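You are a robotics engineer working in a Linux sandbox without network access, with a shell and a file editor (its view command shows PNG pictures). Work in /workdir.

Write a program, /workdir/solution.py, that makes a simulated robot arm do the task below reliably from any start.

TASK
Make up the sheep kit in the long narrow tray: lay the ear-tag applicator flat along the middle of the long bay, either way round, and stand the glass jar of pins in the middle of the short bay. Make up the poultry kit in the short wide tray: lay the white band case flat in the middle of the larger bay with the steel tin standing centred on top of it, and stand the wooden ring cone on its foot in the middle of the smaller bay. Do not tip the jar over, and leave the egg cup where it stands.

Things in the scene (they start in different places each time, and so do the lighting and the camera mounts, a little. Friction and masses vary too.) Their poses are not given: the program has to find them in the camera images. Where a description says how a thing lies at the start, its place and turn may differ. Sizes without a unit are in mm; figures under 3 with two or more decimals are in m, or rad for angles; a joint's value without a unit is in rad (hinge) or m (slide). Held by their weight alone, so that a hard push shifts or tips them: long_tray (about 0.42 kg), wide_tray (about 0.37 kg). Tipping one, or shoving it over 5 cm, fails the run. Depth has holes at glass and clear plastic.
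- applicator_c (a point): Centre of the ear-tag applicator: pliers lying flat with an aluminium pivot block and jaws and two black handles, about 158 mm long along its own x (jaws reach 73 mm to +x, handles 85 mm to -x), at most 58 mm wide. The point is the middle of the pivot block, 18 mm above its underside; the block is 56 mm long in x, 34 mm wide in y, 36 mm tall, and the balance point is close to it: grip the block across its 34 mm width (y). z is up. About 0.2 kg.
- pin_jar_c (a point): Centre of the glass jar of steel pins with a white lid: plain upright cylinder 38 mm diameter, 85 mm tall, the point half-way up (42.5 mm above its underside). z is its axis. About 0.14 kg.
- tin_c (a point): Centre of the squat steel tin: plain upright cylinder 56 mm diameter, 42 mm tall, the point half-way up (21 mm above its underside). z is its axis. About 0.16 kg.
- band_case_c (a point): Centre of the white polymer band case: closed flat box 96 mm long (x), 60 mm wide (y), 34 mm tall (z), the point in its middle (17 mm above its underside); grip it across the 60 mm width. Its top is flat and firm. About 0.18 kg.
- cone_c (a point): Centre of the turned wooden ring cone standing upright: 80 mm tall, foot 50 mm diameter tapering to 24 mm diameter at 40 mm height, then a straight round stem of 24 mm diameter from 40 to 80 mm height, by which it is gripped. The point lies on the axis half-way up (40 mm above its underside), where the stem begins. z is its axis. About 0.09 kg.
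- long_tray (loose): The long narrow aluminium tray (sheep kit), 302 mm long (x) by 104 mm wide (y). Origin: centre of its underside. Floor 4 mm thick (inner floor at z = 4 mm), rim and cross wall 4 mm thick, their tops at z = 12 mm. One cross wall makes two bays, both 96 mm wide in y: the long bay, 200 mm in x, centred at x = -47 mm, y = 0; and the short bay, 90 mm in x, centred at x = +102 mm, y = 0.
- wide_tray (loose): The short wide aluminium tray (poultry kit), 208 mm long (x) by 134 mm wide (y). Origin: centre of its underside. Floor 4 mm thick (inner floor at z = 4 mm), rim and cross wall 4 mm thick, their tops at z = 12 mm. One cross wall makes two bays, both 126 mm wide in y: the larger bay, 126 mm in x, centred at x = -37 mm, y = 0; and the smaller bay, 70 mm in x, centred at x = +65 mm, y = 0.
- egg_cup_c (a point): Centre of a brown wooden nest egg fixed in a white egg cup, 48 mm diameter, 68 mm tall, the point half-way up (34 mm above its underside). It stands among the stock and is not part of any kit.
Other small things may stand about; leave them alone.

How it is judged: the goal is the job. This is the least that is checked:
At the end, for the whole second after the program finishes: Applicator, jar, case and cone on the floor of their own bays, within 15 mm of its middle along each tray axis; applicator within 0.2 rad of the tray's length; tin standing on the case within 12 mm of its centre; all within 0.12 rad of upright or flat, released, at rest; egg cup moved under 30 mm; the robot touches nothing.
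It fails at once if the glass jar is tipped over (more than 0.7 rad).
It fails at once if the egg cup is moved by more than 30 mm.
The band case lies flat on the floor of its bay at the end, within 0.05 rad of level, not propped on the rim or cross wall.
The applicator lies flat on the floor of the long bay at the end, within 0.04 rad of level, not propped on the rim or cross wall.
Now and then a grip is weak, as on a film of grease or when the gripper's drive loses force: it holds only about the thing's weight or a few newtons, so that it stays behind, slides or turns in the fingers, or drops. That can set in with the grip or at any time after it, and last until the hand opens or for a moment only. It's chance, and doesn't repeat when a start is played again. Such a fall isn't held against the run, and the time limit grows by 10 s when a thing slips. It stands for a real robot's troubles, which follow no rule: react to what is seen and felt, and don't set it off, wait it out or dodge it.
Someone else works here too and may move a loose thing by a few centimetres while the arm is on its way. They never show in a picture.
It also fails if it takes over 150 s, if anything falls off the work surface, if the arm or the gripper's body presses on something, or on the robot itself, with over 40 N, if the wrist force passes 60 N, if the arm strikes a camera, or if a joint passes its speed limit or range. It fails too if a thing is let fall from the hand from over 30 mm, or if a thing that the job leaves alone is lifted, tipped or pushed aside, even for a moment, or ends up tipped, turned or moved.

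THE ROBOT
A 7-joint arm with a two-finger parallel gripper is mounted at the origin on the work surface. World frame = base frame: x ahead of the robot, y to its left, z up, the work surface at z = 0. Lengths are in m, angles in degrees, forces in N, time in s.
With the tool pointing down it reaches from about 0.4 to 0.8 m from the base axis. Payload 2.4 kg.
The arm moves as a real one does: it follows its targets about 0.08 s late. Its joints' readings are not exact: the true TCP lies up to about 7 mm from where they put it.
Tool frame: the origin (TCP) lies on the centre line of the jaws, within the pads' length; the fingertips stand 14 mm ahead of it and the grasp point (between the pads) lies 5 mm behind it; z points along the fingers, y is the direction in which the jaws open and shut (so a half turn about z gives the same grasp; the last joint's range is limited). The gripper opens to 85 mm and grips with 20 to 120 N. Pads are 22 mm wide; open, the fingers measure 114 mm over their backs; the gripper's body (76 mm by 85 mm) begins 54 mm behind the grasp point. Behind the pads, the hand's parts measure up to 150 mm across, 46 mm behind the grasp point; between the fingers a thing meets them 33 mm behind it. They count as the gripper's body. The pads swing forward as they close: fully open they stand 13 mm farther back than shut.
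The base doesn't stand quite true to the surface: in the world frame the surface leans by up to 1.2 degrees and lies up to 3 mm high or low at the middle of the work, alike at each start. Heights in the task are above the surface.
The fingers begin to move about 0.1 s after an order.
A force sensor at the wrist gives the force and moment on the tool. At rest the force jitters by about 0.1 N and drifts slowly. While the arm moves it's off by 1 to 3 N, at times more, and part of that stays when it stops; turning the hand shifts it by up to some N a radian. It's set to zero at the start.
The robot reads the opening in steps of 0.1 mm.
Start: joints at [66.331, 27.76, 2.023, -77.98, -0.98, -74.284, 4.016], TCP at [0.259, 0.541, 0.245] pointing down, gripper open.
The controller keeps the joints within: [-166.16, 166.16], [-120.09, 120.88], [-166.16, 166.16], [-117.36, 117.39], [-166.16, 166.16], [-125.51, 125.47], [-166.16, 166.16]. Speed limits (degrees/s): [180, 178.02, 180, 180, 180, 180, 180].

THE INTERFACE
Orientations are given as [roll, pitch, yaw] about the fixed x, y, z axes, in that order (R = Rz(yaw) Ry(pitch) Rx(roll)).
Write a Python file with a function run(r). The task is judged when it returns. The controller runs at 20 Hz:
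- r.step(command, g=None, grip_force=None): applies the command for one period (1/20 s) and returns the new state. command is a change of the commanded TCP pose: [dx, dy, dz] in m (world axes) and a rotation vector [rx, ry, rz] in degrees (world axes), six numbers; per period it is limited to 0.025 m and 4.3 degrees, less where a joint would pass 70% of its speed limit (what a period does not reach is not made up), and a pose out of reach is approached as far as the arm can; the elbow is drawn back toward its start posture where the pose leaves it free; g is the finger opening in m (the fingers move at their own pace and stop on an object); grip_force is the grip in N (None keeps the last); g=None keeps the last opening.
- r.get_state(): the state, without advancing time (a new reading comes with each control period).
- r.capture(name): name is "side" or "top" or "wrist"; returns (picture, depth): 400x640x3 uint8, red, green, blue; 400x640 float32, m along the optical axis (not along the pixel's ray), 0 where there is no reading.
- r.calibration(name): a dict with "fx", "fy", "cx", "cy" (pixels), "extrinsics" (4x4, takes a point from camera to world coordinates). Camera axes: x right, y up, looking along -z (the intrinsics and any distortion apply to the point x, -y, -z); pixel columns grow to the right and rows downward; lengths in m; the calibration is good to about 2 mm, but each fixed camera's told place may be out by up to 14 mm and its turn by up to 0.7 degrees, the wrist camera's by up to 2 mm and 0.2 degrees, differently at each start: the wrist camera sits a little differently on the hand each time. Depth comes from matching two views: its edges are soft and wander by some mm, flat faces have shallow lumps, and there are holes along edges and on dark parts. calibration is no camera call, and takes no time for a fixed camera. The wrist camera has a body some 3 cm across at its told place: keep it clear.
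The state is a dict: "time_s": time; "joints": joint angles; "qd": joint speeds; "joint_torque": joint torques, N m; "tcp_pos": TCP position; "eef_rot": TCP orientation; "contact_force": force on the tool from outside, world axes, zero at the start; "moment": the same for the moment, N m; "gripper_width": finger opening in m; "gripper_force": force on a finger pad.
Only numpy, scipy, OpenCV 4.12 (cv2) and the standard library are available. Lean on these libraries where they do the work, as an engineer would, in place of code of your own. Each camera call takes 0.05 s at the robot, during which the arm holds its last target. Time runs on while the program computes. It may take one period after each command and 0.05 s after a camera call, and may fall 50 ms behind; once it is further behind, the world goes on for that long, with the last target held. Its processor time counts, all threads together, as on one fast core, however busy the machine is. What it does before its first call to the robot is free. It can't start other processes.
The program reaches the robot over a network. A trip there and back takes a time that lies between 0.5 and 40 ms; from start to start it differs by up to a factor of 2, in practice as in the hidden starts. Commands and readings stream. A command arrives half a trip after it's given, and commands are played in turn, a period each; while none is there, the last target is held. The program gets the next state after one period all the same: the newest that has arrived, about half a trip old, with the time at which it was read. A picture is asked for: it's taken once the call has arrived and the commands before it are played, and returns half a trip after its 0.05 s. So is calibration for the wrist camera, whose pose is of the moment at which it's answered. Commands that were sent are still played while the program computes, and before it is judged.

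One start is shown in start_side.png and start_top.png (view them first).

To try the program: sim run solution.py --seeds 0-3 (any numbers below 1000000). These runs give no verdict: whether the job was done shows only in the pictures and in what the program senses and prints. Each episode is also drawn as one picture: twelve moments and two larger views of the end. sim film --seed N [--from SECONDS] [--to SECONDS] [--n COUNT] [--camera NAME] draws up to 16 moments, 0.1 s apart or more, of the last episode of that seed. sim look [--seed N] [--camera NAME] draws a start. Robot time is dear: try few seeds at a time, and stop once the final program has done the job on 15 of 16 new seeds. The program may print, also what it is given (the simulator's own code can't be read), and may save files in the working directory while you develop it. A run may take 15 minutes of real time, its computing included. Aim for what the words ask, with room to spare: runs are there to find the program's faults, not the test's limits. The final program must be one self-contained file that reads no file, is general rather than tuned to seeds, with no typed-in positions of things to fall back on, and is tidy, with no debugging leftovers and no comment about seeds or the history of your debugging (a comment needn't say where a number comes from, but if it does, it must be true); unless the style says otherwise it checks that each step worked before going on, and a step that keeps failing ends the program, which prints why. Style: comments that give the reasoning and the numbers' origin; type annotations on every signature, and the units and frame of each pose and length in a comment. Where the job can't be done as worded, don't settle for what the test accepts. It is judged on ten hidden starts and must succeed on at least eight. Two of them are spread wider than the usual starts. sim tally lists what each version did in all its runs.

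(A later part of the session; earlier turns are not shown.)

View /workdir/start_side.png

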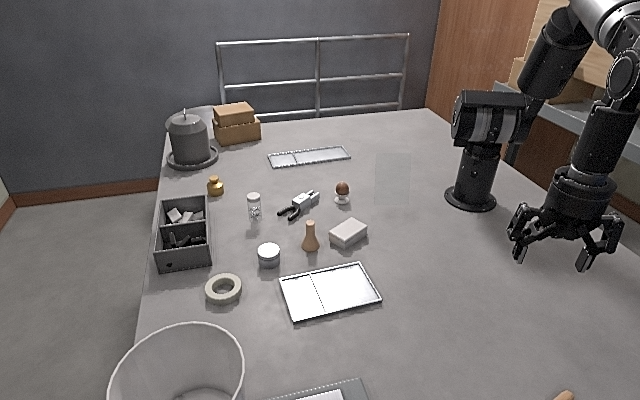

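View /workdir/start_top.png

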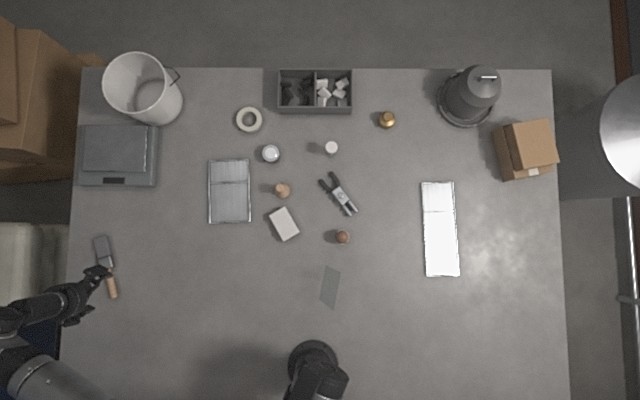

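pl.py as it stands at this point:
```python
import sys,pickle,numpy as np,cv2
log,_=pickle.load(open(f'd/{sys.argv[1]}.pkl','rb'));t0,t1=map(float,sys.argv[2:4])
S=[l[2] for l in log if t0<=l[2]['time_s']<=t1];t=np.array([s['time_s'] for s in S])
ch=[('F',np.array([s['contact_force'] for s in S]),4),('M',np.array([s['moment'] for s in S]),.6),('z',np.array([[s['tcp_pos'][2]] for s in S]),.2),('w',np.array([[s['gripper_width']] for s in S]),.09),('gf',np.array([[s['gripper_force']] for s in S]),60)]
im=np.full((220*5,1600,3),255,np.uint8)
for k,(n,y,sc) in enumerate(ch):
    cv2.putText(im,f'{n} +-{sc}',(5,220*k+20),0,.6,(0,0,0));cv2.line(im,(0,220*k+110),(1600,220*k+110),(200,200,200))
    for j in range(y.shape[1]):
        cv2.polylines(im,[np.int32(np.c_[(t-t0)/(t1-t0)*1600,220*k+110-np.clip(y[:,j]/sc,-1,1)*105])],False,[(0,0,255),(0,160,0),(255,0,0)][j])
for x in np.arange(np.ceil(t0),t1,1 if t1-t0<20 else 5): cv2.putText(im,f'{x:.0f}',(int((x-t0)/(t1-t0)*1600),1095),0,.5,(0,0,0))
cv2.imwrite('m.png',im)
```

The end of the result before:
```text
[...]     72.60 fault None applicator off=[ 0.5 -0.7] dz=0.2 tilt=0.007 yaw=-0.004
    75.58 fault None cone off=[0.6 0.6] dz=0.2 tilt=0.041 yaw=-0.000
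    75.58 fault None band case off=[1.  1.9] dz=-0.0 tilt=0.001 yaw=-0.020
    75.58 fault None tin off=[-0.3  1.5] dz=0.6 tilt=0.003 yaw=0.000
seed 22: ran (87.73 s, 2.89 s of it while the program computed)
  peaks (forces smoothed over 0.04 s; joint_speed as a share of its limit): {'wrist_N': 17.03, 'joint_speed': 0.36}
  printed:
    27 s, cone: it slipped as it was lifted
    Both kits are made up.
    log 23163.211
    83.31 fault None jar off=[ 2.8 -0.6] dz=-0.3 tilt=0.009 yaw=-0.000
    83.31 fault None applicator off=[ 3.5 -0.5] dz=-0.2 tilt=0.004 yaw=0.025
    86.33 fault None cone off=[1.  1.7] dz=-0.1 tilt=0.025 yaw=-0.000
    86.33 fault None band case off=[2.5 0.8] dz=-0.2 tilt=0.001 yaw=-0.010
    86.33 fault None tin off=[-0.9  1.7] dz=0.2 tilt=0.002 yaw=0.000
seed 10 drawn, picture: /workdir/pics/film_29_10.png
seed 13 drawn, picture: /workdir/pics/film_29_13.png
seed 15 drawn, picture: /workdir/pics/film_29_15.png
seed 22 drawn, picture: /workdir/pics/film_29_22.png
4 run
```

```bash
cd /workdir; grep -v "choose" d/23163.226.txt | sed -n '14,200p'| cut -c1-130; echo; awk '$1>21&&$1<31' d/23163.211.txt;  grep fault d/23163.213.txt; awk '$1>10&&$1<24' d/23163.213.txt; python3 pl.py 23163.226 14 24
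```

View /workdir/m.png

View /workdir/pics/film_29_10.png

```text
11.58 travel True 
11.82 update_item False jar [4.09, 10.04, 11.98] 
12.77 travel True 
13.46 update_item False jar [4.05, 8.86, 12.03] 
14.46 travel True 
15.15 update_item True jar [0.31, 4.03, 8.83, 9.96] [521.3 226.3  85.1]
15.15 update_item True cone [0.29, 0.33, 2.87, 8.69] [664.9  59.6  80. ]
15.15 update_item True band case [0.1, 4.05, 4.68, 4.7] [ 478.7 -186.3   34. ]
15.15 update_item True tin [0.37, 2.28, 2.31, 3.99] [442.2 230.4  42.4]
15.15 update_item True applicator [0.08, 0.11, 1.96, 3.69] [633.4 -56.9  36.1]
15.21 plan_pick Grip(Hold(a=0.0 g=63.0 p=0.000 s=0.0) r=0.568 tw=0 o=62 c=30) 
15.21 plan_place Grip(Hold(a=0.0 g=63.0 p=0.000 s=0.0) r=0.630 tw=-2 o=62 c=30) 
15.21 plan_pick Grip(Hold(a=0.0 g=63.0 p=0.000 s=0.0) r=0.568 tw=0 o=62 c=30) 
16.41 travel True 
17.09 update_item True jar [0.27, 8.83] [522.  225.2  85.1]
17.09 plan_pick Grip(Hold(a=0.0 g=63.0 p=0.000 s=0.0) r=0.568 tw=0 o=62 c=30) 
17.69 travel True 
18.73 measure_hold Hold(a=-1.2 g=111.7 p=0.000 s=-0.2) 
20.23 set_jaws None 37.2
20.32 measure_hold Hold(a=-0.1 g=63.2 p=0.000 s=0.1) 
21.02 measure_hold Hold(a=-0.1 g=63.1 p=0.000 s=0.1) 
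21.02 plan_place Grip(Hold(a=-0.1 g=63.1 p=0.000 s=0.1) r=0.630 tw=-2 o=62 c=30) 
22.27 travel False 
22.50 measure_hold Hold(a=-0.0 g=68.5 p=0.000 s=0.1) 
22.85 travel True 
23.09 measure_hold Hold(a=-0.1 g=68.5 p=0.000 s=0.1) 
25.84 touch_down -0.002 F=[-2.   0.5 11.9]
26.19 set_jaws None 54.0
27.39 set_jaws None 85.0
27.63 update_item True jar [0.33, 8.84] [502.8  85.9  85.1]
27.68 plan_pick Grip(Hold(a=0.0 g=63.0 p=0.000 s=0.0) r=0.510 tw=0 o=62 c=30) 
27.68 plan_place Grip(Hold(a=0.0 g=63.0 p=0.000 s=0.0) r=0.630 tw=-2 o=62 c=30) 
27.68 plan_pick Grip(Hold(a=0.0 g=63.0 p=0.000 s=0.0) r=0.510 tw=0 o=62 c=30) 
28.18 travel True 
28.42 update_item True jar [0.32, 8.81] [502.4  86.3  85.1]
28.47 plan_pick Grip(Hold(a=0.0 g=63.0 p=0.000 s=0.0) r=0.510 tw=0 o=62 c=30) 
29.02 travel True 
29.61 measure_hold Hold(a=-0.1 g=110.1 p=0.000 s=-0.8) 
31.11 set_jaws None 37.2
31.20 measure_hold Hold(a=-0.3 g=63.0 p=0.000 s=0.1) 
31.88 measure_hold Hold(a=-0.4 g=63.1 p=0.000 s=0.1) 
31.88 plan_place Grip(Hold(a=-0.4 g=63.1 p=0.000 s=0.1) r=0.630 tw=-2 o=62 c=30) 
34.82 travel True 
35.51 measure_hold Hold(a=-0.4 g=63.1 p=0.000 s=0.1) 
35.58 match_shape Spot([ 397.9 -370.4] 351.0) 0.856 
35.58 match_shape Spot([ 397.9 -370.4] 351.0) 0.858 
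37.73 touch_down -0.002 F=[0.  0.5 3.3]
38.12 set_jaws None 62.0
39.27 set_jaws None 85.0
39.58 match_shape Spot([ 399.5 -368.9] 351.0) 0.802 
39.58 match_shape Spot([ 397.7 -367.7] 350.0) 0.848 
39.58 update_item True jar [0.35] [ 500.9 -384.    89.1]
39.58 fault None jar off=[2.4 1.8] dz=0.1 tilt=0.000 yaw=-0.000
39.58 plan_pick Grip(Hold(a=0.0 g=60.0 p=0.000 s=0.0) r=0.668 tw=0 o=48 c=30) 
39.58 plan_place Grip(Hold(a=0.0 g=60.0 p=0.000 s=0.0) r=0.650 tw=2 o=48 c=30) 
39.64 plan_pick Grip(Hold(a=0.0 g=60.0 p=0.000 s=0.0) r=0.668 tw=0 o=48 c=30) 
41.49 travel True 
42.18 update_item True cone [0.39] [666.7  58.2  80.1]
42.23 plan_pick Grip(Hold(a=0.0 g=60.0 p=0.000 s=0.0) r=0.669 tw=0 o=48 c=30) 
42.83 travel True 
43.77 measure_hold Hold(a=-1.0 g=105.8 p=0.000 s=-0.9) 
45.22 set_jaws None 23.1
45.31 measure_hold Hold(a=-0.3 g=60.0 p=0.000 s=-0.1) 
46.00 measure_hold Hold(a=-0.1 g=60.0 p=0.000 s=-0.0) 
46.05 plan_place Grip(Hold(a=-0.1 g=60.0 p=0.000 s=-0.0) r=0.650 tw=2 o=48 c=30) 
47.85 travel True 
48.53 measure_hold Hold(a=-0.4 g=60.0 p=0.000 s=-0.0) 
48.59 match_shape Spot([490.1 349.4] 354.0) 0.863 
48.59 match_shape Spot([490.  349.6] 353.0) 0.875 
50.59 touch_down -0.001 F=[-0.4  0.6  8. ]
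50.99 set_jaws None 48.0
52.24 set_jaws None 85.0
52.53 match_shape Spot([489.4 349.5] 353.0) 0.844 
52.53 match_shape Spot([489.4 349.5] 354.0) 0.851 
52.53 update_item True cone [0.34] [553.9 344.8  84.1]
52.53 fault None cone off=[-0.3  2.1] dz=0.1 tilt=0.014 yaw=0.000
52.53 plan_pick Grip(Hold(a=0.0 g=21.0 p=0.000 s=0.0) r=0.514 tw=-21 o=84 c=30) 
52.53 plan_place Grip(Hold(a=0.0 g=21.0 p=0.000 s=0.0) r=0.574 tw=46 o=84 c=16) 
52.53 plan_pick Grip(Hold(a=0.0 g=21.0 p=0.000 s=0.0) r=0.514 tw=-21 o=84 c=30) 
54.62 travel True 
55.32 update_item True band case [0.19] [ 479.4 -188.3   34. ]
55.37 plan_pick Grip(Hold(a=0.0 g=21.0 p=0.000 s=0.0) r=0.515 tw=-21 o=84 c=30) 
55.92 travel True 
57.26 measure_hold Hold(a=0.3 g=60.4 p=0.000 s=-1.2) 
58.66 set_jaws None 59.4
58.74 measure_hold Hold(a=0.6 g=21.3 p=0.000 s=1.9) 
59.93 measure_hold None 

21.09 match_shape Spot([ 520.4 -260.9] 4.0) 0.806 
21.09 match_shape Spot([ 520.5 -259.7] 3.0) 0.870 
21.09 update_item True jar [0.34] [ 626.  -254.5   88.7]
21.09 fault None jar off=[ 3.7 -0.3] dz=-0.3 tilt=0.001 yaw=-0.000
21.09 plan_pick Grip(Hold(a=0.0 g=60.0 p=0.000 s=0.0) r=0.650 tw=0 o=48 c=30) 
21.09 plan_place Grip(Hold(a=0.0 g=60.0 p=0.000 s=0.0) r=0.564 tw=-3 o=48 c=30) 
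21.09 choose cone 
21.15 plan_pick Grip(Hold(a=0.0 g=60.0 p=0.000 s=0.0) r=0.650 tw=0 o=48 c=30) 
21.95 travel True 
22.20 update_item True cone [0.26, 1.75, 9.42] [ 635.7 -140.4   79.8]
22.26 plan_pick Grip(Hold(a=0.0 g=60.0 p=0.000 s=0.0) r=0.651 tw=0 o=48 c=30) 
22.81 travel True 
23.46 measure_hold Hold(a=0.1 g=104.9 p=0.000 s=1.2) 
24.96 set_jaws None 23.1
25.06 measure_hold Hold(a=0.1 g=60.3 p=0.000 s=-0.1) 
25.76 measure_hold Hold(a=-1.4 g=87.5 p=0.000 s=0.0) 
26.26 touch_down -0.006 F=[-0.   0.1  0.3]
26.66 set_jaws None 48.0
27.81 set_jaws None 85.0
28.06 update_item True cone [0.26, 1.72] [ 635.8 -139.4   79.8]
28.12 plan_pick Grip(Hold(a=0.0 g=60.0 p=0.000 s=0.0) r=0.651 tw=0 o=48 c=30) 
28.12 plan_place Grip(Hold(a=0.0 g=60.0 p=0.000 s=0.0) r=0.564 tw=-3 o=48 c=30) 
28.12 choose cone 
28.12 plan_pick Grip(Hold(a=0.0 g=60.0 p=0.000 s=0.0) r=0.651 tw=0 o=48 c=30) 
28.62 travel True 
28.87 update_item True cone [0.33, 1.75] [ 635.8 -139.2   79.8]
28.92 plan_pick Grip(Hold(a=0.0 g=60.0 p=0.000 s=0.0) r=0.651 tw=0 o=48 c=30) 
29.47 travel True 
30.12 measure_hold Hold(a=0.1 g=104.7 p=0.000 s=-0.8) 
22.00 fault None jar off=[-0.6  3.7] dz=-0.1 tilt=0.001 yaw=0.000
35.42 fault None cone off=[2.7 2.4] dz=-0.0 tilt=0.013 yaw=-0.000
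49.12 fault None band case off=[1.7 2.2] dz=-0.1 tilt=0.000 yaw=0.001
60.01 fault None tin off=[-0.2 -2.7] dz=0.3 tilt=0.005 yaw=-0.000
72.97 fault None applicator off=[-0.4  3.3] dz=-0.0 tilt=0.000 yaw=-0.018
74.92 fault None jar off=[-1.   5.9] dz=-0.1 tilt=0.009 yaw=0.000
74.92 fault None applicator off=[-1.4  3.8] dz=0.0 tilt=0.002 yaw=0.010
78.53 fault None cone off=[2.5 2. ] dz=-0.1 tilt=0.003 yaw=-0.000
78.53 fault None band case off=[2.9 1.7] dz=-0.1 tilt=0.000 yaw=0.001
78.53 fault None tin off=[ 0.3 -2.3] dz=0.3 tilt=0.010 yaw=-0.000
11.53 travel True 
12.22 update_item True jar [0.29, 9.26, 10.0] [457.1 100.8  84.9]
12.28 plan_pick Grip(Hold(a=0.0 g=63.0 p=0.000 s=0.0) r=0.468 tw=0 o=62 c=30) 
12.88 travel True 
13.93 measure_hold Hold(a=-1.7 g=111.8 p=0.000 s=-0.8) 
15.68 set_jaws None 37.1
15.78 measure_hold Hold(a=-0.8 g=63.9 p=0.000 s=-0.4) 
16.48 measure_hold Hold(a=-0.8 g=64.0 p=0.000 s=-0.6) 
16.52 plan_place Grip(Hold(a=-0.8 g=64.0 p=0.000 s=-0.6) r=0.692 tw=-4 o=62 c=30) 
18.12 travel True 
18.38 measure_hold Hold(a=-1.0 g=64.1 p=0.000 s=-0.6) 
18.43 match_shape Spot([513.8 330.9] 354.0) 0.810 
18.43 match_shape Spot([513.8 332.4] 353.0) 0.881 
20.13 touch_down -0.002 F=[-1.1 -0.5  6.6]
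20.53 set_jaws None 62.0
21.68 set_jaws None 85.0
22.00 match_shape Spot([513.5 331.6] 353.0) 0.878 
22.00 match_shape Spot([513.5 331.6] 353.0) 0.878 
22.00 update_item True jar [0.27, 4.06] [614.6 322.9  88.9]
22.00 fault None jar off=[-0.6  3.7] dz=-0.1 tilt=0.001 yaw=0.000
22.00 plan_pick Grip(Hold(a=0.0 g=60.0 p=0.000 s=0.0) r=0.634 tw=20 o=48 c=30) 
22.00 plan_place Grip(Hold(a=0.0 g=60.0 p=0.000 s=0.0) r=0.658 tw=-4 o=48 c=30) 
22.00 choose cone 
22.06 plan_pick Grip(Hold(a=0.0 g=60.0 p=0.000 s=0.0) r=0.634 tw=20 o=48 c=30) 
23.11 travel True 
23.36 update_item True cone [0.31, 2.91] [625.2 124.1  79.9]
23.42 plan_pick Grip(Hold(a=0.0 g=60.0 p=0.000 s=0.0) r=0.637 tw=20 o=48 c=30) 
23.97 travel True
```

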